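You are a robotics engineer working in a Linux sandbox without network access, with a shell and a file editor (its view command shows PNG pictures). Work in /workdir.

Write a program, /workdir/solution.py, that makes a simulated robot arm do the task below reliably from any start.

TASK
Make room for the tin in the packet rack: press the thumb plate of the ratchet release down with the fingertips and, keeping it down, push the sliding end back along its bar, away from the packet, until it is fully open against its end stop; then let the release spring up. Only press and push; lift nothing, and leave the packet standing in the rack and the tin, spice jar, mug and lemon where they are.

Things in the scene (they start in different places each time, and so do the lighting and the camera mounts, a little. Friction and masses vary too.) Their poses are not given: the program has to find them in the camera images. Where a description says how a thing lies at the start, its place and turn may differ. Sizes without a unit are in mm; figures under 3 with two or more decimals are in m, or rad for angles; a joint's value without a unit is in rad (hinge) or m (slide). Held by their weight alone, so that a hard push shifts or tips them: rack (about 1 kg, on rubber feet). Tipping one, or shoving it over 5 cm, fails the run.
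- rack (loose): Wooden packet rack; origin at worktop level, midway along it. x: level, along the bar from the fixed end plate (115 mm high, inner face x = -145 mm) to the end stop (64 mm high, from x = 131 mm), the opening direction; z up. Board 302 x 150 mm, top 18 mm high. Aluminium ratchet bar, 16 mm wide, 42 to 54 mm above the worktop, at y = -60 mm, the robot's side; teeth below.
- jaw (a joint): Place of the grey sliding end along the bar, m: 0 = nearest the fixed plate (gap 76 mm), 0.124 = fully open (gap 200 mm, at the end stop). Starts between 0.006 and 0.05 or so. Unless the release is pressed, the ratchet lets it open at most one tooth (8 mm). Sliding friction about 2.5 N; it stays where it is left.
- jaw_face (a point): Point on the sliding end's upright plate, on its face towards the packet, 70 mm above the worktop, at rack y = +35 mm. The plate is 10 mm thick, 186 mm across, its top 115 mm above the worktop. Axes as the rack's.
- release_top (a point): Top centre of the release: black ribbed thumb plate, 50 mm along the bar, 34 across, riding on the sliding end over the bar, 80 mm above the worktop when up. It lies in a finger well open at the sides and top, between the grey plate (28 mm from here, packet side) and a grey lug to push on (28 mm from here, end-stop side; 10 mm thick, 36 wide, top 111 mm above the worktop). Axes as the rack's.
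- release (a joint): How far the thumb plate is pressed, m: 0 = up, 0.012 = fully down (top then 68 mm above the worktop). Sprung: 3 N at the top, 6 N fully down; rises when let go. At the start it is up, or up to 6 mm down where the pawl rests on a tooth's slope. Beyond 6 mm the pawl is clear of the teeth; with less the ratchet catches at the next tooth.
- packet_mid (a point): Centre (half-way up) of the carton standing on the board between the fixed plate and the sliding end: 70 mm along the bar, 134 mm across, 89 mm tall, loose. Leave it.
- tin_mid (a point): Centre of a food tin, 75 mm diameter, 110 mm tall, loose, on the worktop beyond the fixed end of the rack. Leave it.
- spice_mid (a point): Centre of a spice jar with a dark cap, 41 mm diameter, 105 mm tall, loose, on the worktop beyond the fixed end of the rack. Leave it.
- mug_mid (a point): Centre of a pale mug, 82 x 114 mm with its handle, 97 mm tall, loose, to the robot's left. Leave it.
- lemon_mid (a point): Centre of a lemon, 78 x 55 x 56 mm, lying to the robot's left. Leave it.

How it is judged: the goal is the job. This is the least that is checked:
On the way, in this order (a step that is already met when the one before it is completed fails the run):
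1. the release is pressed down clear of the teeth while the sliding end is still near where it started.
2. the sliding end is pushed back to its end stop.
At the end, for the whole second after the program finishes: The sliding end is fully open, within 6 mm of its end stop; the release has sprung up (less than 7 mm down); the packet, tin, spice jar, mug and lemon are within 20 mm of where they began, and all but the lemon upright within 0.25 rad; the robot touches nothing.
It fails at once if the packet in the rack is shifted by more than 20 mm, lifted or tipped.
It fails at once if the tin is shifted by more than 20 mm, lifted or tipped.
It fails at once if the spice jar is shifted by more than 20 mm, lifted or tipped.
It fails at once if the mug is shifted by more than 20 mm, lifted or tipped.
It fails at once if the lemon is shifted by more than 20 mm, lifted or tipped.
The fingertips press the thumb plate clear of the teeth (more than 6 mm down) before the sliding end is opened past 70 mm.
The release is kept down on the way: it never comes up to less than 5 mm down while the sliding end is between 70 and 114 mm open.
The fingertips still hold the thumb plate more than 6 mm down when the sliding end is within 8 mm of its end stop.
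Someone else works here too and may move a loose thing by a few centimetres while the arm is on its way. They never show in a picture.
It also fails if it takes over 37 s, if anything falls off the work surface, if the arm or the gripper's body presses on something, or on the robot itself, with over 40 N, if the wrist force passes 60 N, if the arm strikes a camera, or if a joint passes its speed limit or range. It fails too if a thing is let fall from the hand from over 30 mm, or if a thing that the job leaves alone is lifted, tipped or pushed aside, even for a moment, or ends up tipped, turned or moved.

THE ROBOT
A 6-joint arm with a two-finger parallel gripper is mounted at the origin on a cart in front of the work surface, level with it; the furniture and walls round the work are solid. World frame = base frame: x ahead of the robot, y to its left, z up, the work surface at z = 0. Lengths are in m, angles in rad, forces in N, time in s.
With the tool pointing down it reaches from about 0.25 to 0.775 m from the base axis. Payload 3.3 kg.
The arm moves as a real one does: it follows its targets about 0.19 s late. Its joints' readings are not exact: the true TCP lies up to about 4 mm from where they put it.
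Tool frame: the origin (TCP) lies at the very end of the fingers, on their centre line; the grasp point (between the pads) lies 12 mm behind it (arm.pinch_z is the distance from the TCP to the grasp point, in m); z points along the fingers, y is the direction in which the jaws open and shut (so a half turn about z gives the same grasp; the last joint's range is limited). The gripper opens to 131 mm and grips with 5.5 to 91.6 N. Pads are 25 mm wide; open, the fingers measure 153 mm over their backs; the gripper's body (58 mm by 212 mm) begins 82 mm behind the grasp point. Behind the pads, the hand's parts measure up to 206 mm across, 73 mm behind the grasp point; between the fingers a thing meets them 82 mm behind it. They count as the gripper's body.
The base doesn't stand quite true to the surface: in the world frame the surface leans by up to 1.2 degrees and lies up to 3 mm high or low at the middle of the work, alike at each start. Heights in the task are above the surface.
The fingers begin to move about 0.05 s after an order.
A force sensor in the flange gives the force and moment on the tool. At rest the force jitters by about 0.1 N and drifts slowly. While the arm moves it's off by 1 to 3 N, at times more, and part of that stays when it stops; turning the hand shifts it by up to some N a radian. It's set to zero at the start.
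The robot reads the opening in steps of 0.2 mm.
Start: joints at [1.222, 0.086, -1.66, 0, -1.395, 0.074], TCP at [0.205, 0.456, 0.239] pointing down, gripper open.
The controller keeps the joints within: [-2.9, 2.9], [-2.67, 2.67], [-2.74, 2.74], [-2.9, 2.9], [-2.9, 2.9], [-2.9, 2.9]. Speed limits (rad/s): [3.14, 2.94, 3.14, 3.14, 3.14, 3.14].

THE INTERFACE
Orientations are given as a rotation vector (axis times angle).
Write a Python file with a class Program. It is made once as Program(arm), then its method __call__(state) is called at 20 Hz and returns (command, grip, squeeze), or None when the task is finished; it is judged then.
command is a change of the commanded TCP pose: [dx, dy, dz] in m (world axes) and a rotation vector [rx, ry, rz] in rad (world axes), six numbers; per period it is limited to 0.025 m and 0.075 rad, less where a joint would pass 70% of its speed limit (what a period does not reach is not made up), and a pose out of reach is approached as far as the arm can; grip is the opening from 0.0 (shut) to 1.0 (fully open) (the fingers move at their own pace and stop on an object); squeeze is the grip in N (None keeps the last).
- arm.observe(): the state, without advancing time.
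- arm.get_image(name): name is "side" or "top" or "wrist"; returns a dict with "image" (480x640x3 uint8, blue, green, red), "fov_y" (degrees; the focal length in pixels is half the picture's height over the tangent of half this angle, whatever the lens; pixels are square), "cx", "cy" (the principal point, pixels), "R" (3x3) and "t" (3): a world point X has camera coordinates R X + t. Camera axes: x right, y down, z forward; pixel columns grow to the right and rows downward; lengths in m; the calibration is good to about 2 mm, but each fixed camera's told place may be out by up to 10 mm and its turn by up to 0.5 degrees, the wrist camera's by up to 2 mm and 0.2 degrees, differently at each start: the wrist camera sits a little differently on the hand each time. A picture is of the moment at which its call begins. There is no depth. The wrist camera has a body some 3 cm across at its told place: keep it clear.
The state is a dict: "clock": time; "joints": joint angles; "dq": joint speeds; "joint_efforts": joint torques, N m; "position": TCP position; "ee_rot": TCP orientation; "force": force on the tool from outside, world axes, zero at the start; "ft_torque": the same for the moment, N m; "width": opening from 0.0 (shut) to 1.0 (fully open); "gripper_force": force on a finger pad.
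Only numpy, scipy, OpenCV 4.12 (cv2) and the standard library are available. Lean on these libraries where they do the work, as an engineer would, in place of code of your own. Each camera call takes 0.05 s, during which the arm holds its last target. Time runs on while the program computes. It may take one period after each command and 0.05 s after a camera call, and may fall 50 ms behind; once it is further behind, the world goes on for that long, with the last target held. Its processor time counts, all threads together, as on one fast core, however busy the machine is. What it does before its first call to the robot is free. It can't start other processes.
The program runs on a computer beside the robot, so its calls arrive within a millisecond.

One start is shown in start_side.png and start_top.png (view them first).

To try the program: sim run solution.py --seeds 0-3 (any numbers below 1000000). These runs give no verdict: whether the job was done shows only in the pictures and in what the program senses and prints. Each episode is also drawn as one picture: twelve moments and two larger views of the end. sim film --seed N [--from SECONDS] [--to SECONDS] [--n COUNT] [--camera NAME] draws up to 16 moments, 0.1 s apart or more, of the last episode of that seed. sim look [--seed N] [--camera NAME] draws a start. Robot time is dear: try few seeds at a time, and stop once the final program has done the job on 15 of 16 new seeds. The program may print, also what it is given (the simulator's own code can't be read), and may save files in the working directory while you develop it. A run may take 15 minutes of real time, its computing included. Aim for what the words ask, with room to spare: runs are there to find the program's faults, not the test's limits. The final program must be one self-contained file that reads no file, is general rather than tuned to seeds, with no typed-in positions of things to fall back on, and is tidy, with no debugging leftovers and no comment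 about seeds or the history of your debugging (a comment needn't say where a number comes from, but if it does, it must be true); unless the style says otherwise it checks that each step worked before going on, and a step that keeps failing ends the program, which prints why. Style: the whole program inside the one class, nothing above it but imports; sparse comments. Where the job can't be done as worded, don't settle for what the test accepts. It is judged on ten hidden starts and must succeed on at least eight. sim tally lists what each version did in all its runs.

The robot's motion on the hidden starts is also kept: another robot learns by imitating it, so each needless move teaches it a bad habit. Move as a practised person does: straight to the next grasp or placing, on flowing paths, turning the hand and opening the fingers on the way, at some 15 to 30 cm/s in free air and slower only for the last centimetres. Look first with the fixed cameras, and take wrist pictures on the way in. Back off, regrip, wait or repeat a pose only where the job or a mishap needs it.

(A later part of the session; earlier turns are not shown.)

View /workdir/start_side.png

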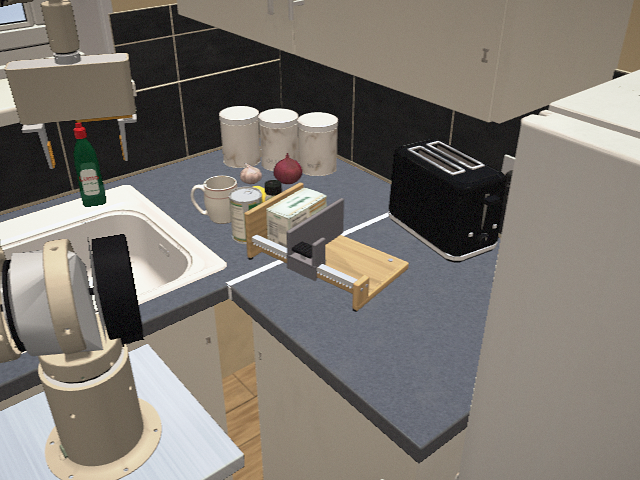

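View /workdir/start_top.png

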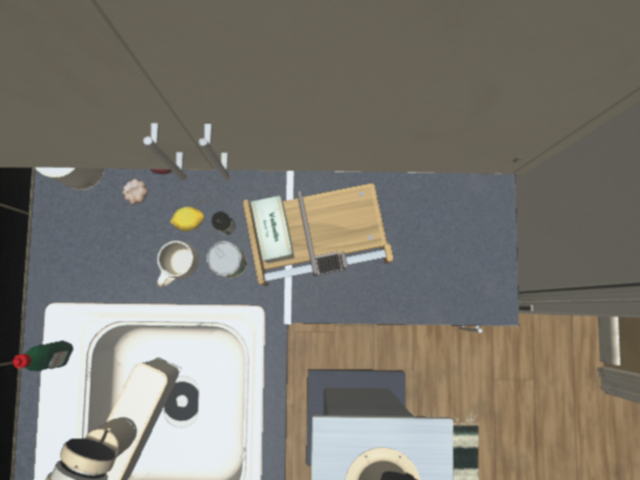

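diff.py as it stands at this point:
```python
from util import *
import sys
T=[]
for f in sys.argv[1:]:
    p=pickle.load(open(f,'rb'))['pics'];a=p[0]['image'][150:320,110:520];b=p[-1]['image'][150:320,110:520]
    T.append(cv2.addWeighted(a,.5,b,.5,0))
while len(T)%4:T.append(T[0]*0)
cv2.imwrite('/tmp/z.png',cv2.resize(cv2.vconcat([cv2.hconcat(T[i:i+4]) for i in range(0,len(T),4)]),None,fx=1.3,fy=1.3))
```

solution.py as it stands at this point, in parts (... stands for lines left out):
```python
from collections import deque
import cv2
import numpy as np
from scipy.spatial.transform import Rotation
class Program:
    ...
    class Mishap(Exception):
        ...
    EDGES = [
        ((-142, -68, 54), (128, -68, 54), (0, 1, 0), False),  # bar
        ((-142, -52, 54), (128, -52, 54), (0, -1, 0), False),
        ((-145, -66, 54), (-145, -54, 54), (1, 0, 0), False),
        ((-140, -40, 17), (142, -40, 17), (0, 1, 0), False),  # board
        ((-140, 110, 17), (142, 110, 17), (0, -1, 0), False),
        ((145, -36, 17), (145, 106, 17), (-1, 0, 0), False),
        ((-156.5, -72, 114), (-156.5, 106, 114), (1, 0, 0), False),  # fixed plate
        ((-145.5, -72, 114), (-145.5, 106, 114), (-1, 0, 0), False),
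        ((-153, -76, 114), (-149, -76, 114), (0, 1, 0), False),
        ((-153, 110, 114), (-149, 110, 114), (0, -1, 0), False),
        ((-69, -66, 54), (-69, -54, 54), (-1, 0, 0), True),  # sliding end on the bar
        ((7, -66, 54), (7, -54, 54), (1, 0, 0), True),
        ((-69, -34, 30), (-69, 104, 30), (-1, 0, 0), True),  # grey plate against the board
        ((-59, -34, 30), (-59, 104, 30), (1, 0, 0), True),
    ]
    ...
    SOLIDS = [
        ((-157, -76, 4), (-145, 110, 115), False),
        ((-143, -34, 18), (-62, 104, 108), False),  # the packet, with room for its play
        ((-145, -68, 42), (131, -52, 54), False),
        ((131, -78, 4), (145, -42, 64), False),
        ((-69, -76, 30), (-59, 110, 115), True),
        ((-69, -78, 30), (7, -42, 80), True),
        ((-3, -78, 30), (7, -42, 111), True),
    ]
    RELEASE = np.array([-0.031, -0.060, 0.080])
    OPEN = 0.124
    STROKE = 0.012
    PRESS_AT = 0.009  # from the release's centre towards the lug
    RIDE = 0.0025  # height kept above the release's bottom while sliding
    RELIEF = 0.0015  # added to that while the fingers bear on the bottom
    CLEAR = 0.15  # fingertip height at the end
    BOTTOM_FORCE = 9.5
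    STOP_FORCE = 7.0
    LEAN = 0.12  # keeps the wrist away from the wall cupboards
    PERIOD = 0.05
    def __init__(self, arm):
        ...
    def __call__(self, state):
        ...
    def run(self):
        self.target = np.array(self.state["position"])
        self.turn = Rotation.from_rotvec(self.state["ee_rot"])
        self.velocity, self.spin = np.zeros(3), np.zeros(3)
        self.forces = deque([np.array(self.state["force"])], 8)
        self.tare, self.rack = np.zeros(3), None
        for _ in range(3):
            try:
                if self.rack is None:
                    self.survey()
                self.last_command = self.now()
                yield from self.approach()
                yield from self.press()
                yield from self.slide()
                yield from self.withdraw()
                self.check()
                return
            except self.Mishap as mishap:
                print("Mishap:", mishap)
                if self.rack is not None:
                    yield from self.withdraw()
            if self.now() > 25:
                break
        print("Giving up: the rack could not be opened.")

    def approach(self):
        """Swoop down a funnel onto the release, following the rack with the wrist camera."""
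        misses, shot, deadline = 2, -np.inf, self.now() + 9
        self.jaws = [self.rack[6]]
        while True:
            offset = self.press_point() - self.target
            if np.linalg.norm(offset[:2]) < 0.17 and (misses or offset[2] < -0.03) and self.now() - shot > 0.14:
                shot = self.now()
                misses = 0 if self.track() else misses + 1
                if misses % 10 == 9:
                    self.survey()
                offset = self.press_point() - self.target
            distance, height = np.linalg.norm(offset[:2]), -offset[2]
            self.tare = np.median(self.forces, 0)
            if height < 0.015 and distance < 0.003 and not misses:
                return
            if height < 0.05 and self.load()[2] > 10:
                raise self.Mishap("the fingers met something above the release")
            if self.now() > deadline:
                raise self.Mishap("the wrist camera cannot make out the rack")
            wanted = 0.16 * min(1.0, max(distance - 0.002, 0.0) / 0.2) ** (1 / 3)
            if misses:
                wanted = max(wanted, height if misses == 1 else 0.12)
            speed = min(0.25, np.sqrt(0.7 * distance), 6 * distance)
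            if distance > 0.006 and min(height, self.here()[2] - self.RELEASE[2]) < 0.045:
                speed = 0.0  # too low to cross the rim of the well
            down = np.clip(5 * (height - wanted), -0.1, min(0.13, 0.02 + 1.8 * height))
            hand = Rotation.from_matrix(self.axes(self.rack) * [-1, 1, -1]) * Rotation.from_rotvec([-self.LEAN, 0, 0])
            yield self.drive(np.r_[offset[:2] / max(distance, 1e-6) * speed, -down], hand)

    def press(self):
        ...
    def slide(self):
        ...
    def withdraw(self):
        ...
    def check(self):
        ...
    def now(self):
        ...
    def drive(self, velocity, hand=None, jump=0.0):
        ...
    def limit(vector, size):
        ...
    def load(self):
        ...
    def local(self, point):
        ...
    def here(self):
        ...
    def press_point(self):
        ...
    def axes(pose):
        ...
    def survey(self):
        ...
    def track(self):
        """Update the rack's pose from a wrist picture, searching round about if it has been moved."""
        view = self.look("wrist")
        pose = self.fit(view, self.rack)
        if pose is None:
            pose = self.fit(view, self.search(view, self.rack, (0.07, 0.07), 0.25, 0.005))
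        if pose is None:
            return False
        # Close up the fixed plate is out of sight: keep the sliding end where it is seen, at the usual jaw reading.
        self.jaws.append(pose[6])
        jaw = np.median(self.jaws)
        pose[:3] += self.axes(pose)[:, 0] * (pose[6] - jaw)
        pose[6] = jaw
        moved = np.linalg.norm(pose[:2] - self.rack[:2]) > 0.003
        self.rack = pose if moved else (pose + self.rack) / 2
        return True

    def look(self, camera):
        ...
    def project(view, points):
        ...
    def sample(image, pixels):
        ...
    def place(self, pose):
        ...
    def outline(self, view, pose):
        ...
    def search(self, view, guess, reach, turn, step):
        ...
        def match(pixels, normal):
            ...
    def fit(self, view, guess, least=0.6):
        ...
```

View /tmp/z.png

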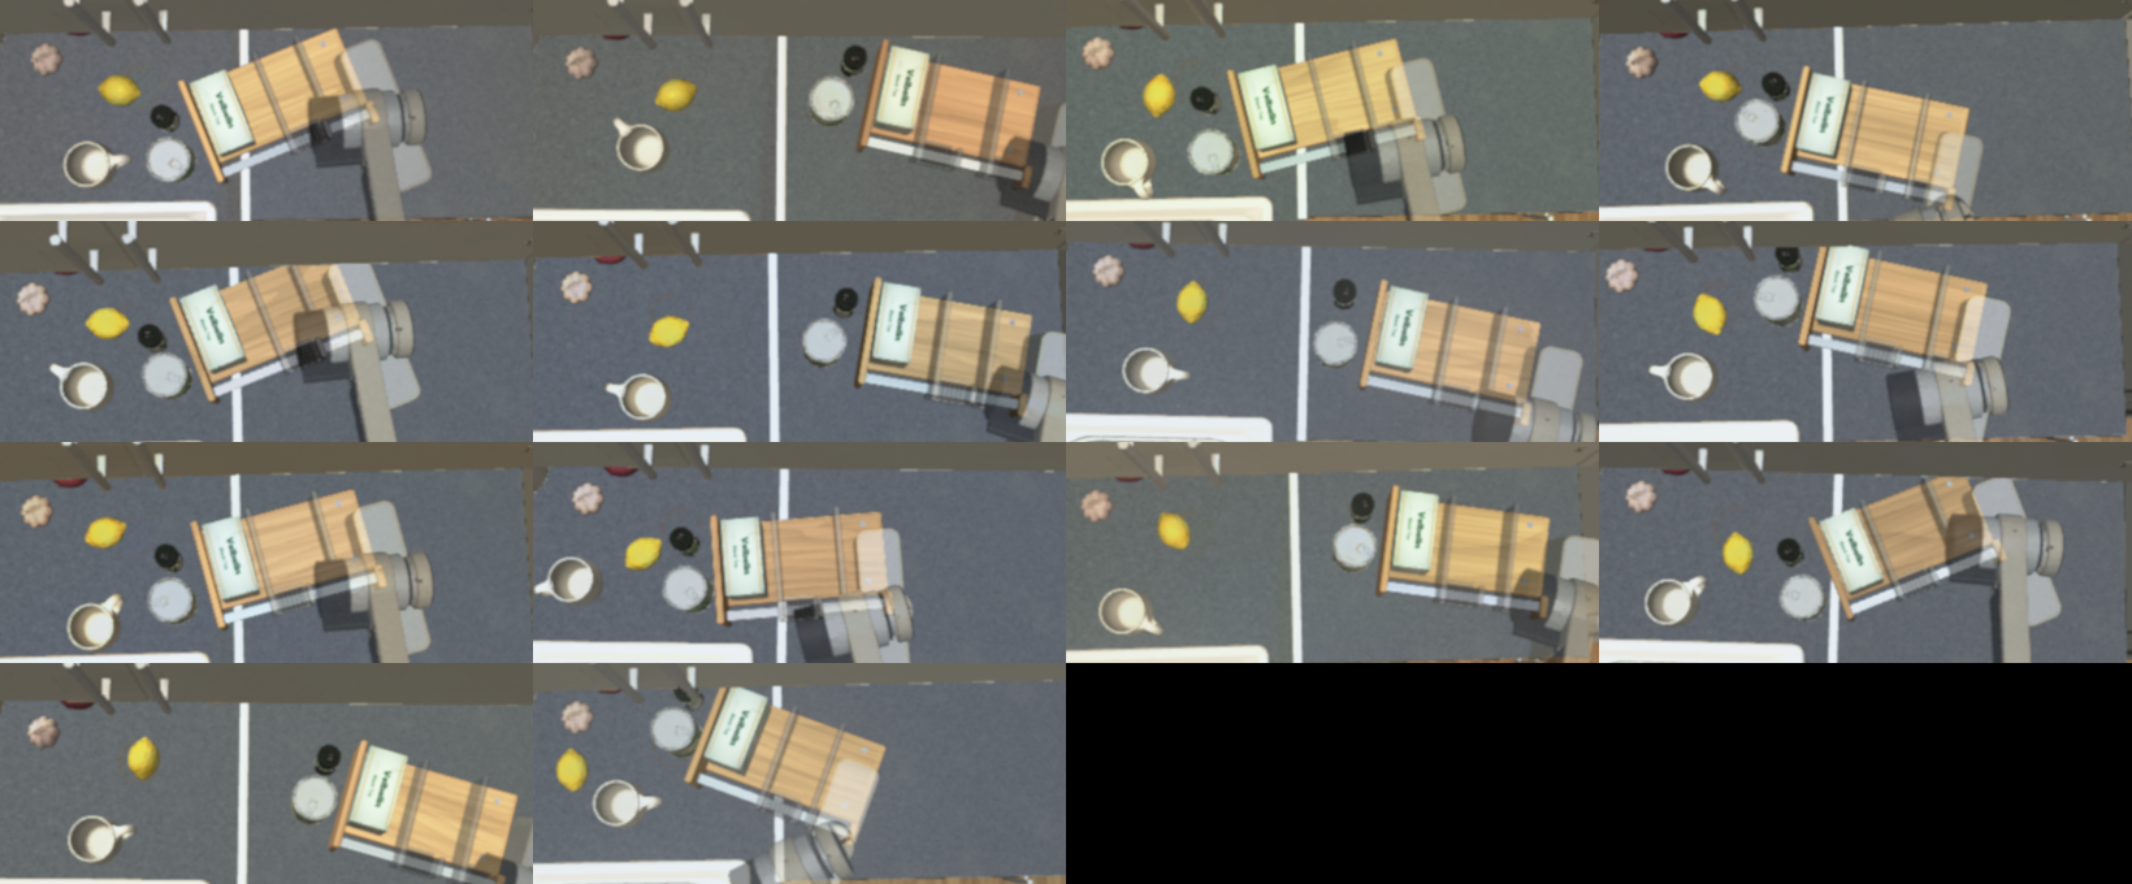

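```bash
cd /workdir; sed -i '/self\.q = /d; s/if self.now() > 25:/if self.now() > 22:/' solution.py
python3 - <<'E'
s=open('/workdir/solution.py').read()
def R(a,b):
    global s
    assert a in s,a
    s=s.replace(a,b)
R('''    RELEASE = np.array([-0.031, -0.060, 0.080])
''','''    # From here on in m, rad, N and s.
    RELEASE = np.array([-0.031, -0.060, 0.080])
''')
R('''        # Close up the fixed plate is out of sight: keep the sliding end where it is seen, at the usual jaw reading.
''','''        # Close up, the fixed plate may be out of sight: keep the sliding end where it is seen, at the median jaw.
''')
R('''            hand = Rotation.from_matrix''','''            # The hand's long body lies across the bar, clear of whatever stands beyond the end stop.
            hand = Rotation.from_matrix''')
open('/workdir/solution.py','w').write(s)
E
cat solution.py; awk 'length>120' solution.py
```

```bash
cd /workdir; sim run solution.py --seeds 100-107
```

```text
from collections import deque

import cv2
import numpy as np
from scipy.spatial.transform import Rotation


class Program:
    """Presses the ratchet release with shut fingers and slides the rack open to its end stop.

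    A rack pose is (x, y, z, yaw, pitch, roll, jaw).
    """

    class Mishap(Exception):
        pass

    # The rack in its own frame, in mm, sliding parts at jaw = 0.
    # Edges: two ends, the way to the brighter side, whether it slides.
    EDGES = [
        ((-142, -68, 54), (128, -68, 54), (0, 1, 0), False),  # bar
        ((-142, -52, 54), (128, -52, 54), (0, -1, 0), False),
        ((-145, -66, 54), (-145, -54, 54), (1, 0, 0), False),
        ((-140, -40, 17), (142, -40, 17), (0, 1, 0), False),  # board
        ((-140, 110, 17), (142, 110, 17), (0, -1, 0), False),
        ((145, -36, 17), (145, 106, 17), (-1, 0, 0), False),
        ((-156.5, -72, 114), (-156.5, 106, 114), (1, 0, 0), False),  # fixed plate
        ((-145.5, -72, 114), (-145.5, 106, 114), (-1, 0, 0), False),
        ((-153, -76, 114), (-149, -76, 114), (0, 1, 0), False),
        ((-153, 110, 114), (-149, 110, 114), (0, -1, 0), False),
        ((-69, -66, 54), (-69, -54, 54), (-1, 0, 0), True),  # sliding end on the bar
        ((7, -66, 54), (7, -54, 54), (1, 0, 0), True),
        ((-69, -34, 30), (-69, 104, 30), (-1, 0, 0), True),  # grey plate against the board
        ((-59, -34, 30), (-59, 104, 30), (1, 0, 0), True),
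    ]
    # Boxes that hide edges: two corners, whether it slides.
    SOLIDS = [
        ((-157, -76, 4), (-145, 110, 115), False),
        ((-143, -34, 18), (-62, 104, 108), False),  # the packet, with room for its play
        ((-145, -68, 42), (131, -52, 54), False),
        ((131, -78, 4), (145, -42, 64), False),
        ((-69, -76, 30), (-59, 110, 115), True),
        ((-69, -78, 30), (7, -42, 80), True),
        ((-3, -78, 30), (7, -42, 111), True),
    ]
    # From here on in m, rad, N and s.
    RELEASE = np.array([-0.031, -0.060, 0.080])
    OPEN = 0.124
    STROKE = 0.012
    PRESS_AT = 0.009  # from the release's centre towards the lug
    RIDE = 0.0025  # height kept above the release's bottom while sliding
    RELIEF = 0.0015  # added to that while the fingers bear on the bottom
    CLEAR = 0.15  # fingertip height at the end
    BOTTOM_FORCE = 9.5
    STOP_FORCE = 7.0
    LEAN = 0.12  # keeps the wrist away from the wall cupboards
    PERIOD = 0.05

    def __init__(self, arm):
        self.arm = arm
        rows = []
        for a, b, bright, slides in self.EDGES:
            a, b = np.array([a, b]) / 1000
            length = np.linalg.norm(b - a)
            rows += [(p, (b - a) / length, bright, slides) for p in np.linspace(a, b, max(10, int(length / 0.007)))]
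        self.points, self.along, self.bright, self.slides = map(np.array, zip(*rows))
        self.solids = np.array([solid[:2] for solid in self.SOLIDS]) / 1000
        self.solid_slides = np.array([solid[2] for solid in self.SOLIDS])
        self.steps = self.run()

    def __call__(self, state):
        self.state = state
        return next(self.steps, None)

    # The job

    def run(self):
        self.target = np.array(self.state["position"])
        self.turn = Rotation.from_rotvec(self.state["ee_rot"])
        self.velocity, self.spin = np.zeros(3), np.zeros(3)
        self.forces = deque([np.array(self.state["force"])], 8)
        self.tare, self.rack = np.zeros(3), None
        for _ in range(3):
            try:
                if self.rack is None:
                    self.survey()
                self.last_command = self.now()
                yield from self.approach()
                yield from self.press()
                yield from self.slide()
                yield from self.withdraw()
                self.check()
                return
            except self.Mishap as mishap:
                print("Mishap:", mishap)
                if self.rack is not None:
                    yield from self.withdraw()
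            if self.now() > 22:
                break
        print("Giving up: the rack could not be opened.")

    def approach(self):
        """Swoop down a funnel onto the release, following the rack with the wrist camera."""
        misses, shot, deadline = 2, -np.inf, self.now() + 9
        self.jaws = [self.rack[6]]
        while True:
            offset = self.press_point() - self.target
            if np.linalg.norm(offset[:2]) < 0.17 and (misses or offset[2] < -0.03) and self.now() - shot > 0.14:
                shot = self.now()
                misses = 0 if self.track() else misses + 1
                if misses % 10 == 9:
                    self.survey()
                offset = self.press_point() - self.target
            distance, height = np.linalg.norm(offset[:2]), -offset[2]
            self.tare = np.median(self.forces, 0)
            if height < 0.015 and distance < 0.003 and not misses:
                return
            if height < 0.05 and self.load()[2] > 10:
                raise self.Mishap("the fingers met something above the release")
            if self.now() > deadline:
                raise self.Mishap("the wrist camera cannot make out the rack")
            wanted = 0.16 * min(1.0, max(distance - 0.002, 0.0) / 0.2) ** (1 / 3)
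            if misses:
                wanted = max(wanted, height if misses == 1 else 0.12)
            speed = min(0.25, np.sqrt(0.7 * distance), 6 * distance)
            if distance > 0.006 and min(height, self.here()[2] - self.RELEASE[2]) < 0.045:
                speed = 0.0  # too low to cross the rim of the well
            down = np.clip(5 * (height - wanted), -0.1, min(0.13, 0.02 + 1.8 * height))
            # The hand's long body lies across the bar, clear of whatever stands beyond the end stop.
            hand = Rotation.from_matrix(self.axes(self.rack) * [-1, 1, -1]) * Rotation.from_rotvec([-self.LEAN, 0, 0])
            yield self.drive(np.r_[offset[:2] / max(distance, 1e-6) * speed, -down], hand)

    def press(self):
        """Press until the release is felt to bottom out, and note that height."""
        while self.load()[2] < self.BOTTOM_FORCE:
            depth = self.RELEASE[2] - self.local(self.target)[2]
            if depth > self.STROKE + 0.01:
                raise self.Mishap("the fingers missed the release")
            yield self.drive(self.axes(self.rack) @ [0, 0, -np.clip(4 * (0.006 - depth), 0.007, 0.045)])
        self.bottom = self.here()[2]
        if self.bottom > self.RELEASE[2]:
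            raise self.Mishap("the release did not go down")

    def slide(self):
        """Push along the bar, riding just off the release's bottom, until the end stop is felt."""
        axes = self.axes(self.rack)
        stop = self.here()[0] + self.OPEN - self.rack[6]
        ease = [0, 0, self.bottom + self.RIDE + self.RELIEF - self.local(self.target)[2]]
        while True:
            here, load = self.here(), self.load()
            self.rack[6] = self.OPEN - max(stop - here[0], 0.0)
            if here[0] > stop - 0.002 and load[0] < -self.STOP_FORCE:
                return
            if load[0] < -1.6 * self.STOP_FORCE:
                if here[0] > stop - 0.005:
                    return
                raise self.Mishap("the sliding end jammed")
            x, _, z = self.local(self.target)
            left = stop - x
            if left < -0.02:
                raise self.Mishap("the end stop was not felt")
            relief = self.RELIEF * np.clip((load[2] - 7) / 4, 0, 1)
            rise = 5 * (self.bottom + self.RIDE + relief - z)
            along = np.clip(np.sqrt(0.3 * max(left - 0.001, 0.0)), 0.011, 0.1)
            yield self.drive(axes @ [along, 0, rise], jump=axes @ ease)
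            ease = np.zeros(3)

    def withdraw(self):
        """Stop pushing, let the release up, and rise out of the well."""
        axes, start = self.axes(self.rack), self.here()
        self.velocity = np.zeros(3)
        relax = start - [0.001, 0, 0] - self.local(self.target)
        relax[2] = max(relax[2], 0.0)
        self.felt = []
        while self.here()[2] < self.CLEAR - 0.003:
            self.felt.append((self.here()[2], self.load()[2]))
            x, _, z = self.local(self.target)
            # Backing off the lug before the release is up would drag the sliding end along.
            back = 8 * (start[0] - 0.006 - x) if z > start[2] + 0.009 else 0.0
            up = min(0.15, 0.04 + 2.5 * abs(z - start[2]), 7 * (self.CLEAR - z))
            yield self.drive(axes @ [back, 0, up], jump=axes @ relax)
            relax = np.zeros(3)

    def check(self):
        """The release must have followed the fingers up, and the sliding end must be seen at its stop."""
        height, force = np.transpose(self.felt)
        rise = height - self.bottom
        spring = force[(rise > 0.003) & (rise < 0.008)] - np.median(force[rise > self.STROKE + 0.004])
        if len(spring) and spring.max() < 1.0:
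            raise self.Mishap("the release did not spring up")
        view = self.look("wrist")
        pose = self.fit(view, self.search(view, self.rack, (0.04, 0.04), 0.1, 0.004))
        if pose is None:
            print("The end stop was felt, but the last picture could not confirm it.")
            return
        self.rack = pose
        if pose[6] < self.OPEN - 0.005:
            raise self.Mishap(f"the sliding end is {1000 * (self.OPEN - pose[6]):.0f} mm short of its stop")
        print("The rack is open.")

    # Motion and touch

    def now(self):
        return self.arm.observe()["clock"]

    def drive(self, velocity, hand=None, jump=0.0):
        """One command, easing towards a velocity and a hand orientation; it makes up for time spent on pictures."""
        now = self.now()
        dt = np.clip(now - self.last_command, self.PERIOD, 2 * self.PERIOD)
        self.last_command = now
        self.forces.append(np.array(self.state["force"]))
        spin = np.zeros(3) if hand is None else self.limit(3 * (hand * self.turn.inv()).as_rotvec(), 0.7)
        self.velocity = self.velocity + self.limit(velocity - self.velocity, 0.7 * dt)
        self.spin = self.spin + self.limit(spin - self.spin, 2.0 * dt)
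        step = self.limit(self.velocity * dt + jump, 0.025)
        self.target = self.target + step
        self.turn = Rotation.from_rotvec(self.spin * dt) * self.turn
        return np.r_[step, self.spin * dt], 0.0, 20.0

    @staticmethod
    def limit(vector, size):
        return vector * min(1.0, size / max(np.linalg.norm(vector), 1e-9))

    def load(self):
        """Contact force on the fingers, in the rack's axes."""
        return (self.state["force"] - self.tare) @ self.axes(self.rack)

    def local(self, point):
        return (point - self.rack[:3]) @ self.axes(self.rack)

    def here(self):
        return self.local(self.state["position"])

    def press_point(self):
        return self.rack[:3] + self.axes(self.rack) @ (self.RELEASE + [self.rack[6] + self.PRESS_AT, 0, 0])

    @staticmethod
    def axes(pose):
        return Rotation.from_euler("ZYX", pose[3:6]).as_matrix()

    # Vision

    def survey(self):
        """Search the worktop within reach for the rack, its bar towards the robot, with the fixed cameras."""
        middle = np.array([0.55, 0.05, 0, -np.pi / 2, 0, 0, 0.03])
        for camera in ("top", "side"):
            view = self.look(camera)
            pose = self.fit(view, self.search(view, middle, (0.16, 0.3), 0.6, 0.007), least=0.45)
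            if pose is not None:
                self.rack = pose * [1, 1, 0, 1, 0, 0, 1]
                return
        raise self.Mishap("the fixed cameras cannot find the rack")

    def track(self):
        """Update the rack's pose from a wrist picture, searching round about if it has been moved."""
        view = self.look("wrist")
        pose = self.fit(view, self.rack)
        if pose is None:
            pose = self.fit(view, self.search(view, self.rack, (0.07, 0.07), 0.25, 0.005))
        if pose is None:
            return False
        # Close up, the fixed plate may be out of sight: keep the sliding end where it is seen, at the median jaw.
        self.jaws.append(pose[6])
        jaw = np.median(self.jaws)
        pose[:3] += self.axes(pose)[:, 0] * (pose[6] - jaw)
        pose[6] = jaw
        moved = np.linalg.norm(pose[:2] - self.rack[:2]) > 0.003
        self.rack = pose if moved else (pose + self.rack) / 2
        return True

    def look(self, camera):
        tcp = np.array(self.arm.observe()["position"])
        shot = self.arm.get_image(camera)
        red = shot["image"][..., 2].astype(np.float32)
        focal = red.shape[0] / 2 / np.tan(np.radians(shot["fov_y"]) / 2)
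        R, t = np.array(shot["R"]), np.array(shot["t"])
        K = np.array([[focal, 0, shot["cx"]], [0, focal, shot["cy"]], [0, 0, 1]])
        free = np.zeros(red.shape, np.uint8)
        free[6:-6, 6:-6] = 1
        view = {"P": K @ np.c_[R, t], "eye": -R.T @ t, "focal": focal, "free": free,
                "light": np.sqrt(cv2.GaussianBlur(red, (0, 0), 0.8))}
        if camera == "wrist":  # blank the hand
            u, v = self.project(view, tcp).astype(int)
            free[v + 22:] = 0
            free[v - 28:, u - 22:u + 50] = 0
        return view

    @staticmethod
    def project(view, points):
        p = points @ view["P"][:, :3].T + view["P"][:, 3]
        return p[..., :2] / p[..., 2:]

    @staticmethod
    def sample(image, pixels):
        return cv2.remap(image, pixels.astype(np.float32), None, cv2.INTER_LINEAR)

    def place(self, pose):
        return (self.points + np.outer(self.slides, [pose[6], 0, 0])) @ self.axes(pose).T + pose[:3]

    def outline(self, view, pose):
        """The edge points in the world and in the picture, normals to their bright side, and which are not hidden."""
        axes, world = self.axes(pose), self.place(pose)
        pixels = self.project(view, world)
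        tangent = self.project(view, world + 0.001 * self.along @ axes.T) - pixels
        normal = tangent[:, ::-1] * [1, -1] / np.linalg.norm(tangent, axis=1, keepdims=True)
        bright = self.project(view, world + 0.001 * self.bright @ axes.T) - pixels
        normal *= np.sign((normal * bright).sum(1, keepdims=True))
        local = (world - pose[:3]) @ axes
        rays = (view["eye"] - world) @ axes
        rays /= np.linalg.norm(rays, axis=1, keepdims=True)
        solids = self.solids + np.outer(self.solid_slides, [pose[6], 0, 0])[:, None]
        hits = (solids[:, :, None] - local) / rays
        hidden = (hits.max(1).min(2) > np.maximum(hits.min(1).max(2), 0.004)).any(0)
        return world, pixels, normal, ~hidden

    def search(self, view, guess, reach, turn, step):
        """Best match of the edges over a grid of places and turns round the guess, then over the jaw's range."""
        sigma = 0.5 * step * view["focal"] / np.linalg.norm(view["eye"] - guess[:3])
        smooth = cv2.GaussianBlur(view["light"], (0, 0), sigma) * float(sigma / 8)
        slope = cv2.merge([cv2.Sobel(smooth, cv2.CV_32F, *order) * view["free"] for order in ((1, 0), (0, 1))])

        def match(pixels, normal):
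            g = self.sample(slope, pixels)
            return np.clip(g[..., 0] * normal[..., 0] + g[..., 1] * normal[..., 1], -0.3, 0.7)

        grid = np.mgrid[-reach[0]:reach[0]:step, -reach[1]:reach[1]:step].reshape(2, -1).T
        shifts = (view["P"][:, :2] @ grid.T).astype(np.float32)
        best, top = None, -np.inf
        for yaw in np.arange(-turn, turn + 0.01, 0.05):
            pose = guess + [0, 0, 0, yaw, 0, 0, 0]
            world, _, normal, seen = self.outline(view, pose)
            use = np.flatnonzero(seen & ~self.slides)[::3]
            p = (world[use] @ view["P"][:, :3].T + view["P"][:, 3]).astype(np.float32)
            u, v, w = (p[:, i, None] + shifts[i] for i in range(3))
            score = match(cv2.merge([u / w, v / w]), normal[use, None].astype(np.float32)).mean(0)
            if score.max() > top:
                best, top = pose, score.max()
                best[:2] += grid[score.argmax()]
        jaws = np.arange(0, self.OPEN + 0.002, 0.003)
        world, _, normal, seen = self.outline(view, best)
        use = seen & self.slides
        if use.any():
            moved = world[use] + (jaws - best[6])[:, None, None] * self.axes(best)[:, 0]
            score = match(self.project(view, moved), normal[use]).sum(1)
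            if score.max() > 4:
                best[6] = jaws[score.argmax()]
        return best

    def fit(self, view, guess, least=0.6):
        """Pull the model's edges onto the picture's by robust least squares; None if they match poorly."""
        pose = guess.copy()
        spread = np.array([0.02, 0.02, 0.003, 0.1, 0.012, 0.012, 0.02])
        per_mm = view["focal"] / np.linalg.norm(view["eye"] - guess[:3]) / 1000
        for reach in (max(4, 10 * per_mm), max(3, 5 * per_mm), 3):
            _, pixels, normal, seen = self.outline(view, pose)
            seen &= self.sample(view["free"], pixels[None])[0] > 0
            if seen.sum() < 70:
                return None
            offsets = np.arange(-np.ceil(reach) - 0.5, np.ceil(reach) + 0.6, 0.5)
            profile = self.sample(view["light"], pixels[:, None] + offsets[:, None] * normal[:, None])
            rise = profile[:, 2:] - profile[:, :-2]
            peak = (rise * np.exp(-0.5 * (offsets[1:-1] / reach) ** 2)).argmax(1)
            miss = offsets[1:-1][peak]
            found = seen & (rise[np.arange(len(peak)), peak] > 0.3)
            J = 100 * np.stack([((self.project(view, self.place(pose + nudge)) - pixels) * normal).sum(1)
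                                for nudge in np.diag(spread) / 100], 1)
            level = -pose * [0, 0, 1, 0, 1, 1, 0] / spread
            change = np.zeros(7)
            for scale in (reach, reach / 2, reach / 4, 1.0):
                weight = 0.25 * found / (1 + ((miss - J @ change) / scale) ** 2)
                change = np.linalg.solve((J.T * weight) @ J + np.eye(7), J.T @ (weight * miss) + level)
            pose += change * spread
        good = found & (np.abs(miss - J @ change) < 1.5)
        lengthwise = self.along[:, 0] > 0.5
        groups = [good[seen & kind] for kind in (lengthwise, ~lengthwise & ~self.slides, self.slides)]
        shares = [group.mean() for group in groups if len(group) >= 10]
        return pose if len(shares) > 1 and min(shares) > least else None
```

```text
seed 100: ran (9.38 s, 0.08 s of it while the program computed)
  peaks (forces smoothed over 0.04 s; joint_speed as a share of its limit): {'wrist_N': 16.14, 'joint_speed': 0.32}
  printed:
    The rack is open.
seed 101: ran (9.3 s)
  peaks (forces smoothed over 0.04 s; joint_speed as a share of its limit): {'wrist_N': 13.18, 'joint_speed': 0.4}
  printed:
    The rack is open.
seed 102: ran (8.55 s)
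  peaks (forces smoothed over 0.04 s; joint_speed as a share of its limit): {'wrist_N': 17.51, 'joint_speed': 0.28}
  printed:
    The rack is open.
seed 103: ran (9.41 s, 0.06 s of it while the program computed)
  peaks (forces smoothed over 0.04 s; joint_speed as a share of its limit): {'wrist_N': 15.57, 'joint_speed': 0.33}
  printed:
    The rack is open.
seed 104: ran (8.9 s, 0.05 s of it while the program computed)
  peaks (forces smoothed over 0.04 s; joint_speed as a share of its limit): {'wrist_N': 14.5, 'joint_speed': 0.3}
  printed:
    The rack is open.
seed 105: ran (8.47 s, 0.07 s of it while the program computed)
  peaks (forces smoothed over 0.04 s; joint_speed as a share of its limit): {'wrist_N': 16.11, 'joint_speed': 0.27}
  printed:
    The rack is open.
seed 106: ran (9.22 s, 0.07 s of it while the program computed)
  peaks (forces smoothed over 0.04 s; joint_speed as a share of its limit): {'wrist_N': 16.32, 'joint_speed': 0.23}
  printed:
    The rack is open.
seed 107: ran (8.55 s, 0.1 s of it while the program computed)
  peaks (forces smoothed over 0.04 s; joint_speed as a share of its limit): {'wrist_N': 16.37, 'joint_speed': 0.24}
  printed:
    The rack is open.
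seed 100 drawn, picture: /workdir/pics/film_32_100.png
seed 101 drawn, picture: /workdir/pics/film_32_101.png
seed 102 drawn, picture: /workdir/pics/film_32_102.png
seed 103 drawn, picture: /workdir/pics/film_32_103.png
seed 104 drawn, picture: /workdir/pics/film_32_104.png
seed 105 drawn, picture: /workdir/pics/film_32_105.png
seed 106 drawn, picture: /workdir/pics/film_32_106.png
seed 107 drawn, picture: /workdir/pics/film_32_107.png
8 run
```

```bash
cd /workdir; sim run solution.py --seeds 108-115 | grep -v drawn; sim tally solution.py; python3 -c "
import cv2,glob
T=[];S=[]
for s in range(100,116):
    im=cv2.imread(sorted(glob.glob('pics/film_*_%d.png'%s))[-1]);w=im[675:1010,230:600].copy();t=im[810:1010,690:1130]
    x=cv2.vconcat([w,cv2.resize(t,(370,168))]);cv2.putText(x,str(s),(3,20),0,.7,(0,255,255),2);T.append(x)
T+=[T[0]*0]*2
cv2.imwrite('/tmp/z.png',cv2.vconcat([cv2.hconcat(T[i:i+6]) for i in (0,6,12)]))"; sim film --seed 108 --from 3.0 --to 8.5 --n 12 --camera side
```

View /tmp/z.png

```text
seed 108: ran (8.73 s, 0.13 s of it while the program computed)
  peaks (forces smoothed over 0.04 s; joint_speed as a share of its limit): {'wrist_N': 15.89, 'joint_speed': 0.23}
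  printed:
    The rack is open.
seed 109: ran (9.74 s, 0.09 s of it while the program computed)
  peaks (forces smoothed over 0.04 s; joint_speed as a share of its limit): {'wrist_N': 14.63, 'joint_speed': 0.42}
  printed:
    The rack is open.
seed 110: ran (8.9 s)
  peaks (forces smoothed over 0.04 s; joint_speed as a share of its limit): {'wrist_N': 15.23, 'joint_speed': 0.27}
  printed:
    The rack is open.
seed 111: ran (9.64 s, 0.09 s of it while the program computed)
  peaks (forces smoothed over 0.04 s; joint_speed as a share of its limit): {'wrist_N': 14.41, 'joint_speed': 0.3}
  printed:
    The rack is open.
seed 112: ran (9.41 s, 0.06 s of it while the program computed)
  peaks (forces smoothed over 0.04 s; joint_speed as a share of its limit): {'wrist_N': 14.67, 'joint_speed': 0.19}
  printed:
    The rack is open.
seed 113: ran (9.52 s, 0.07 s of it while the program computed)
  peaks (forces smoothed over 0.04 s; joint_speed as a share of its limit): {'wrist_N': 14.44, 'joint_speed': 0.31}
  printed:
    The rack is open.
seed 114: ran (9.48 s, 0.08 s of it while the program computed)
  peaks (forces smoothed over 0.04 s; joint_speed as a share of its limit): {'wrist_N': 14.14, 'joint_speed': 0.41}
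  printed:
    The rack is open.
seed 115: ran (8.38 s, 0.08 s of it while the program computed)
  peaks (forces smoothed over 0.04 s; joint_speed as a share of its limit): {'wrist_N': 15.69, 'joint_speed': 0.32}
  printed:
    The rack is open.
8 run
version 1, probe0.py: 6 runs, on seeds 0-5; peak wrist force 0 N, highest fall 0 mm, largest shift of a thing to be left alone 0 mm
version 2, probe1.py: 3 runs, on seeds 3-5; peak wrist force 1 N, highest fall 0 mm, largest shift of a thing to be left alone 0 mm
version 3, dev.py: 1 runs, on seeds 0; peak wrist force 40 N, highest fall 0 mm, largest shift of a thing to be left alone 1 mm
version 4, dev.py: 4 runs, on seeds 0-3; peak wrist force 24 N, highest fall 0 mm, largest shift of a thing to be left alone 2 mm
version 5, dev.py: 6 runs, on seeds 4-9; peak wrist force 17 N, highest fall 0 mm, largest shift of a thing to be left alone 0 mm
version 6, dev2.py: 4 runs, on seeds 10-13; peak wrist force 17 N, highest fall 0 mm, largest shift of a thing to be left alone 1 mm
version 7, solution.py as it stands: 16 runs, on seeds 100-115; peak wrist force 18 N, highest fall 0 mm, largest shift of a thing to be left alone 0 mm
picture: /workdir/pics/part_0_108.png
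```

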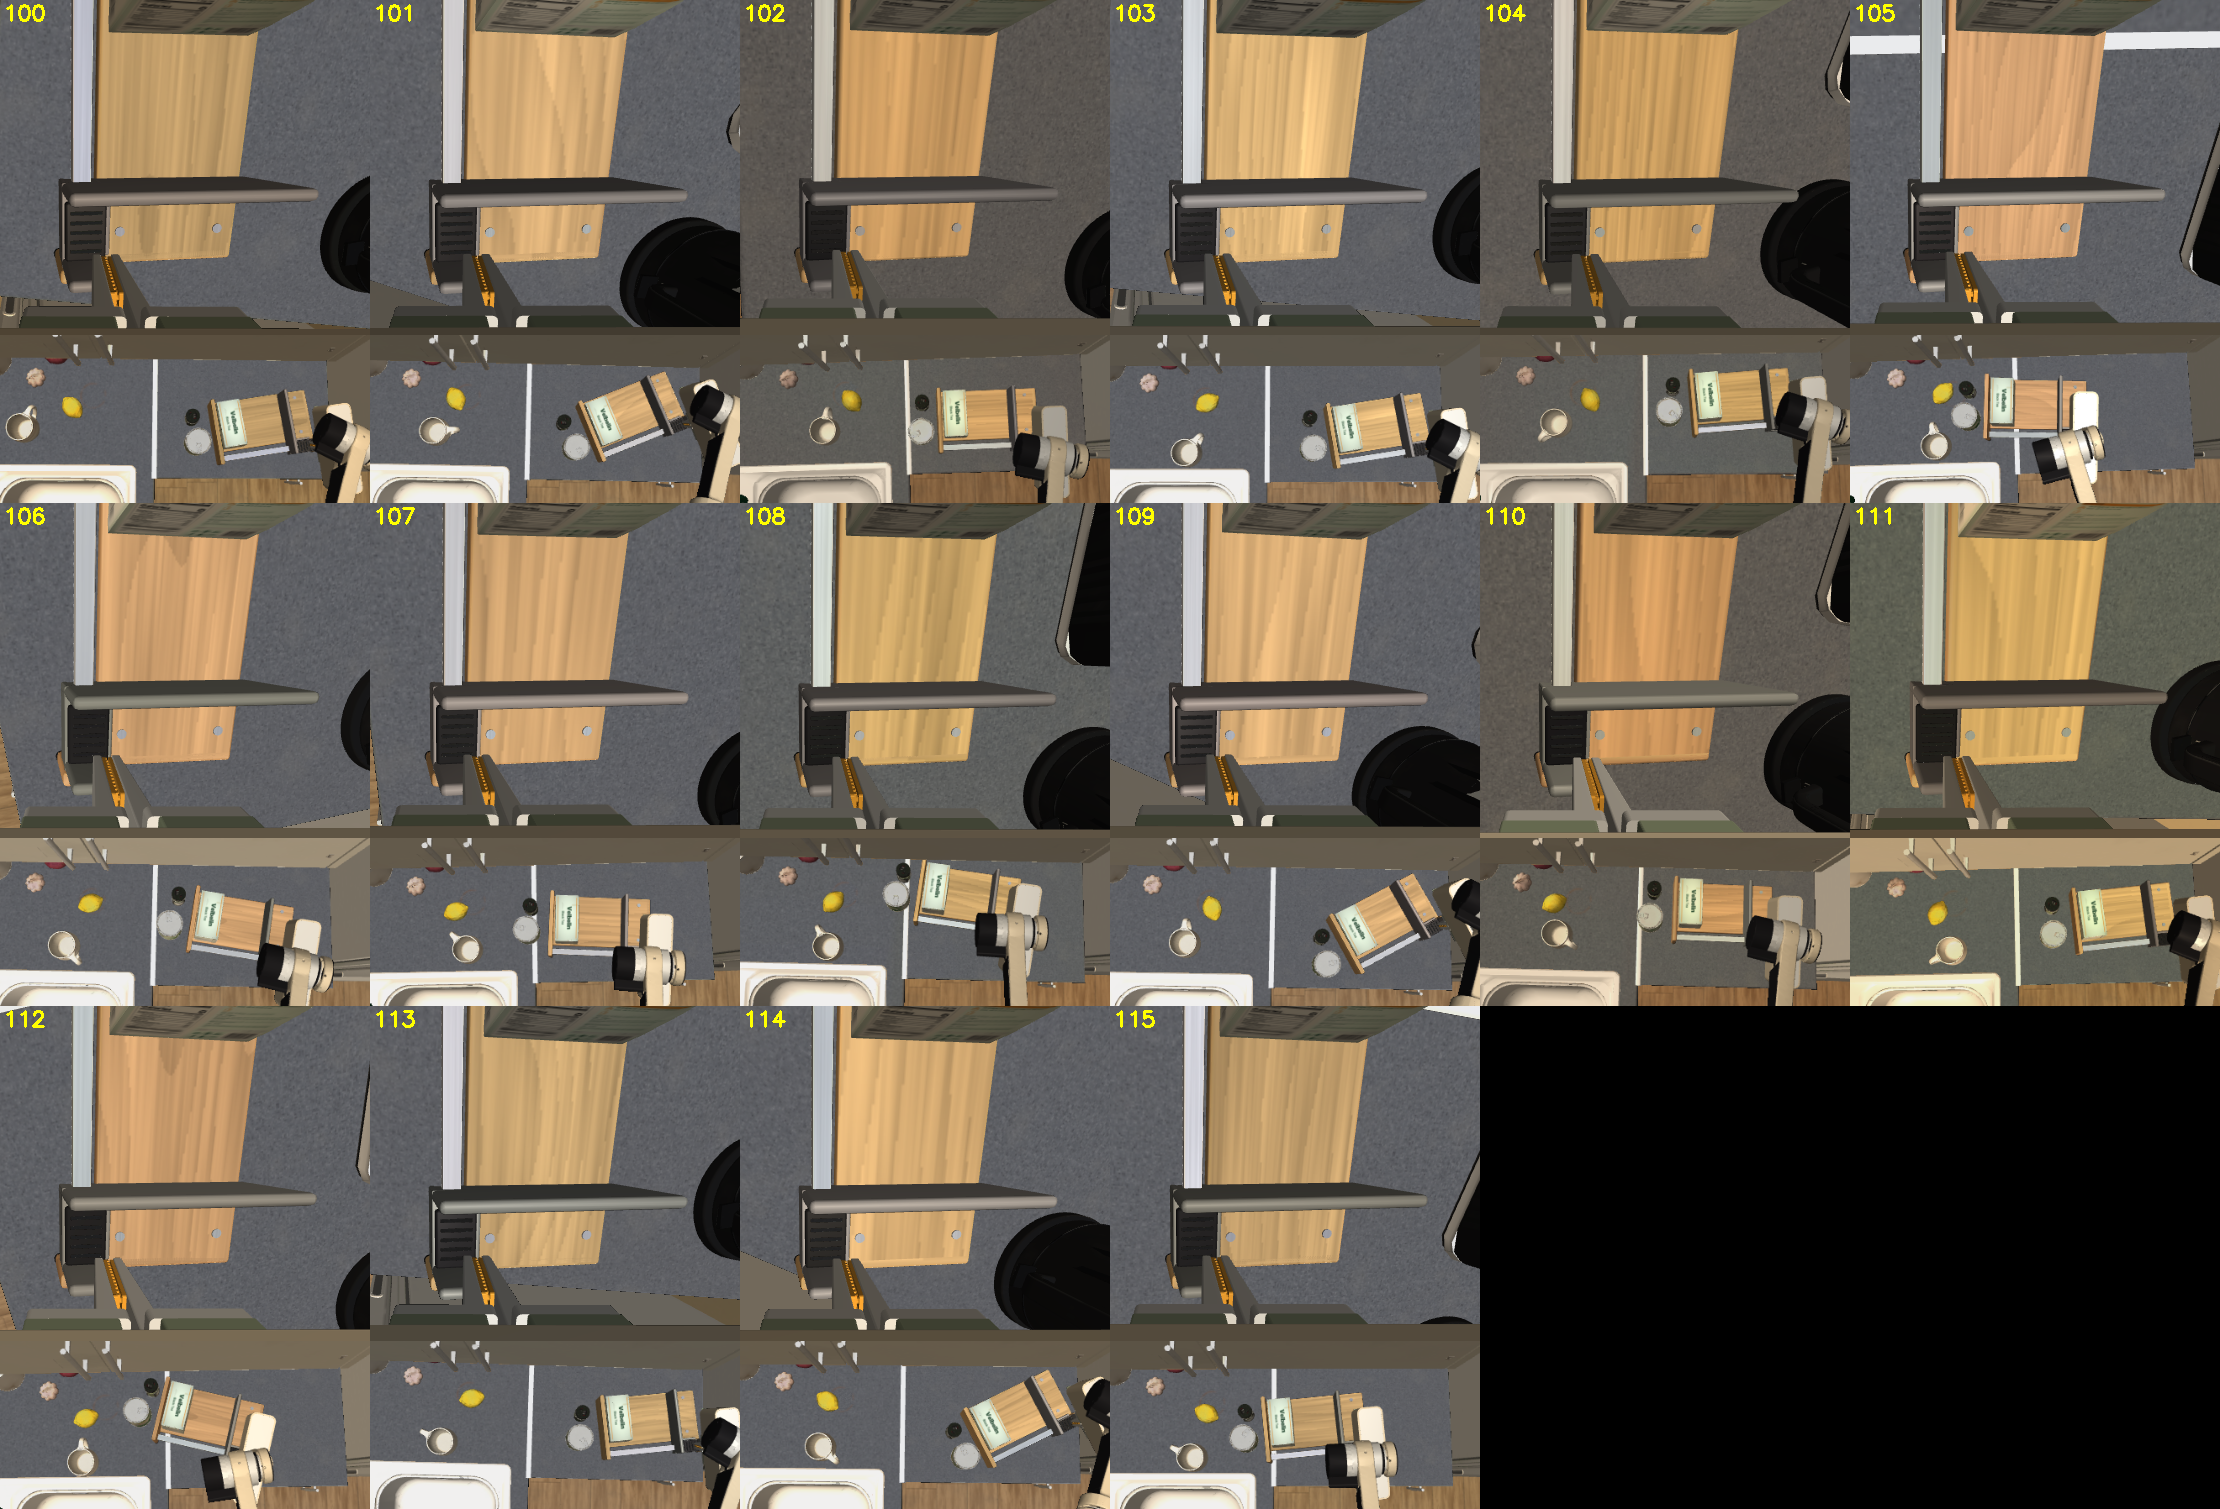

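```bash
cd /workdir; python3 -c "
import cv2,glob
T=[cv2.imread(sorted(glob.glob('pics/film_*_%d.png'%s))[-1]) for s in (109,113)]
cv2.imwrite('/tmp/z.png',cv2.hconcat(T))"
```

View /tmp/z.png

View /workdir/pics/part_0_108.png

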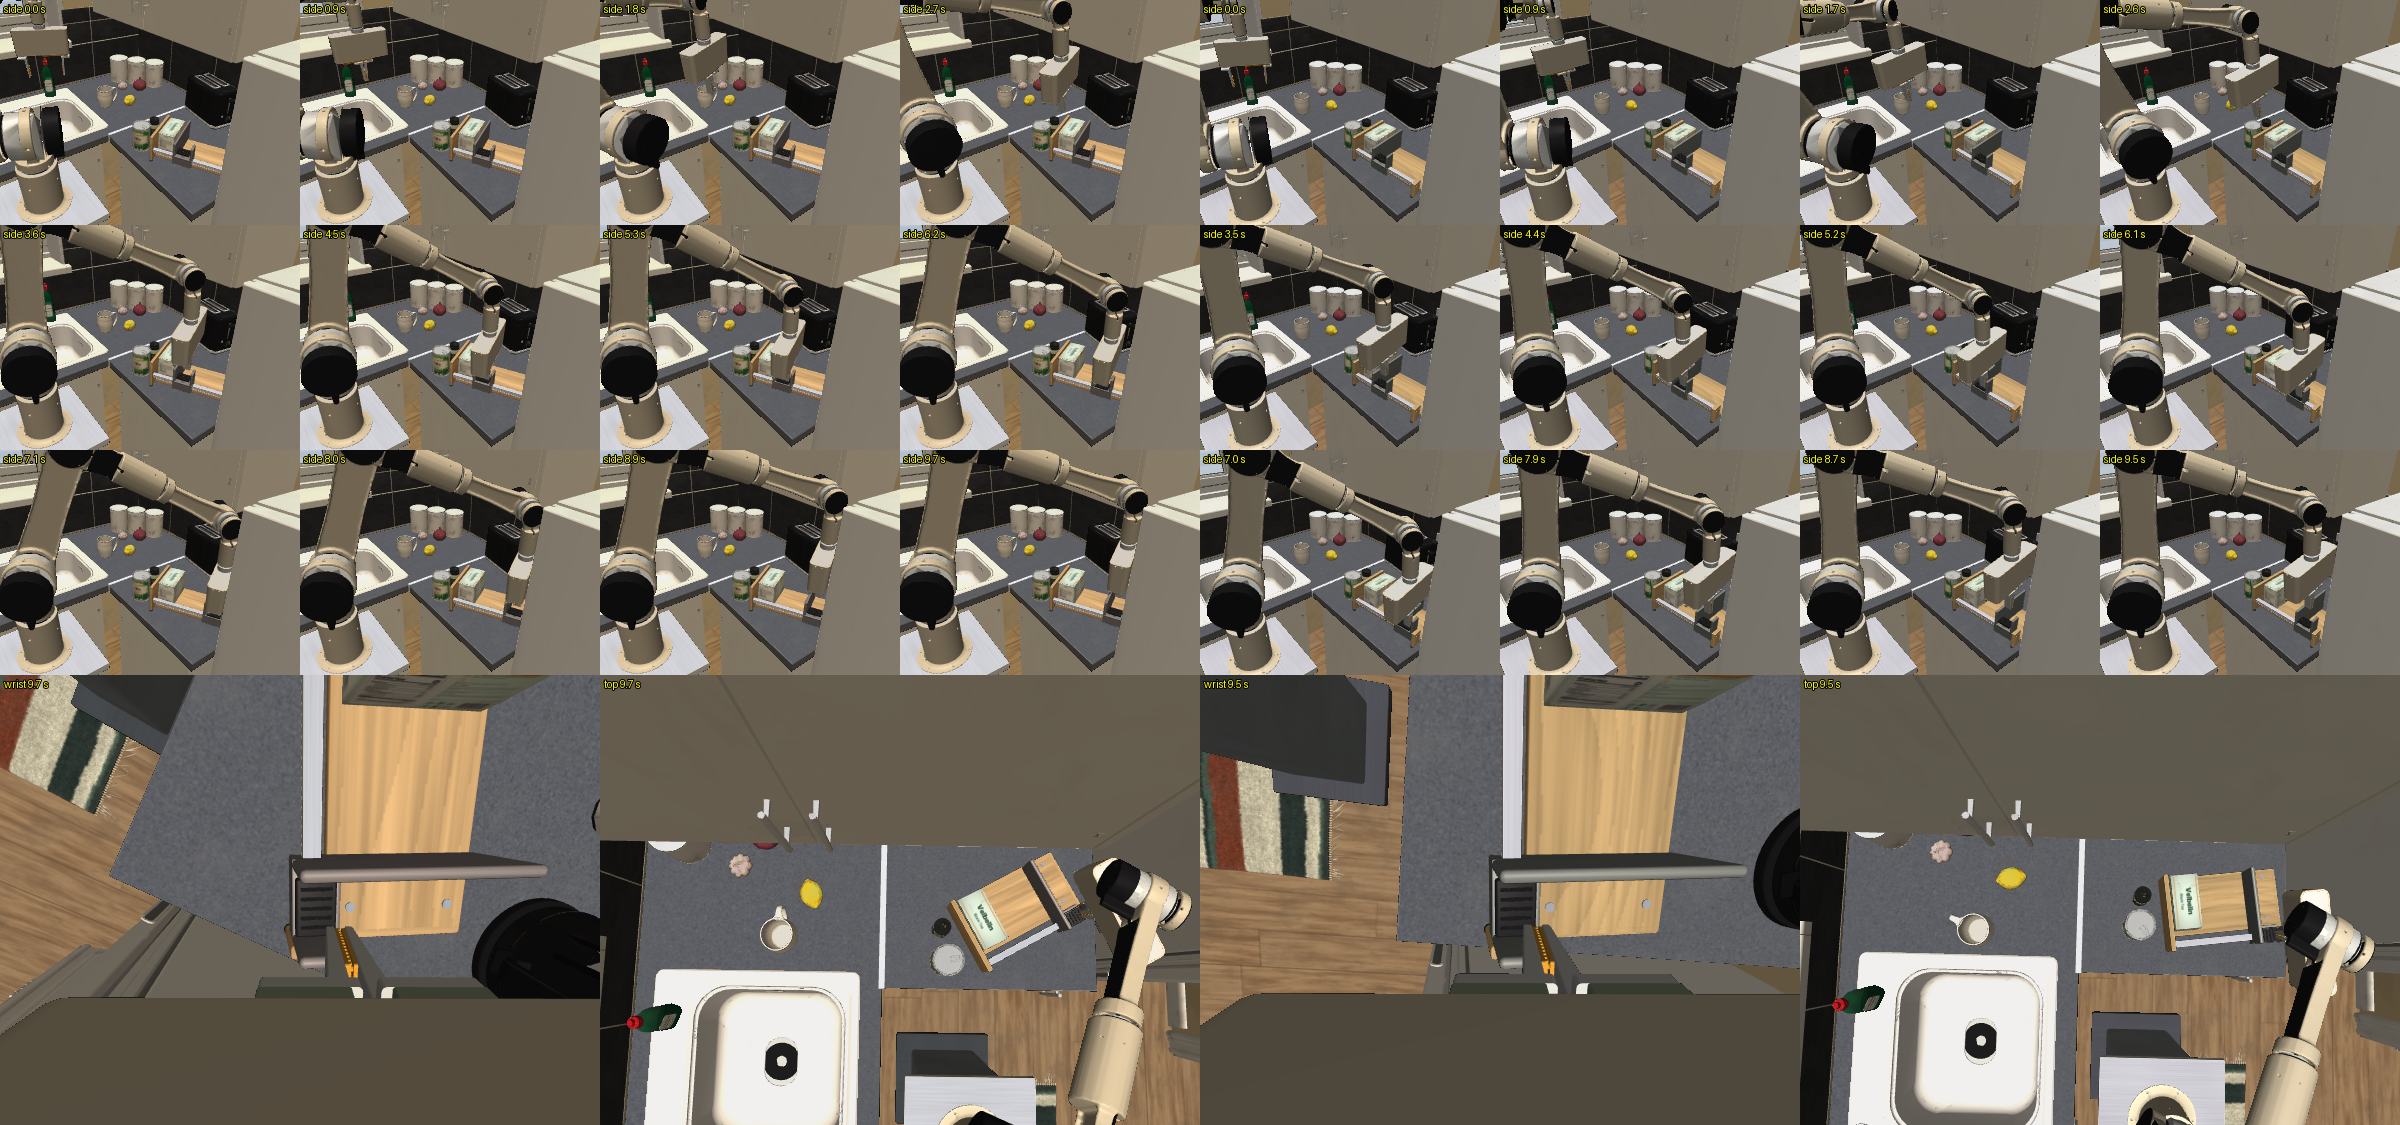

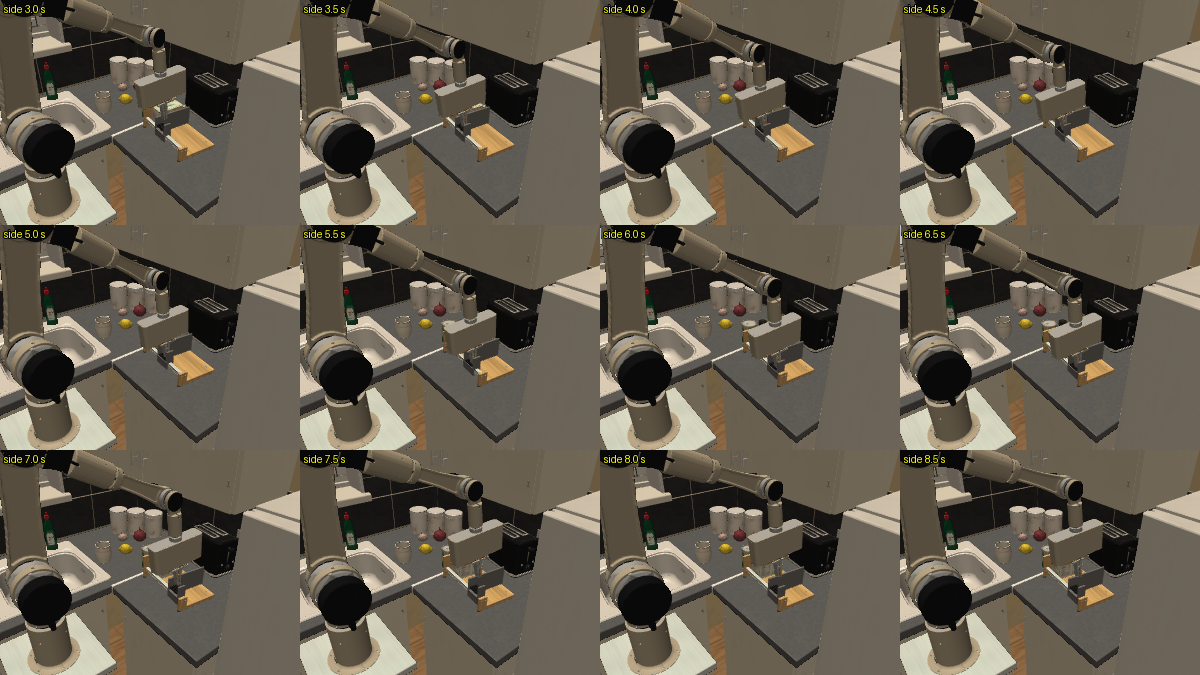

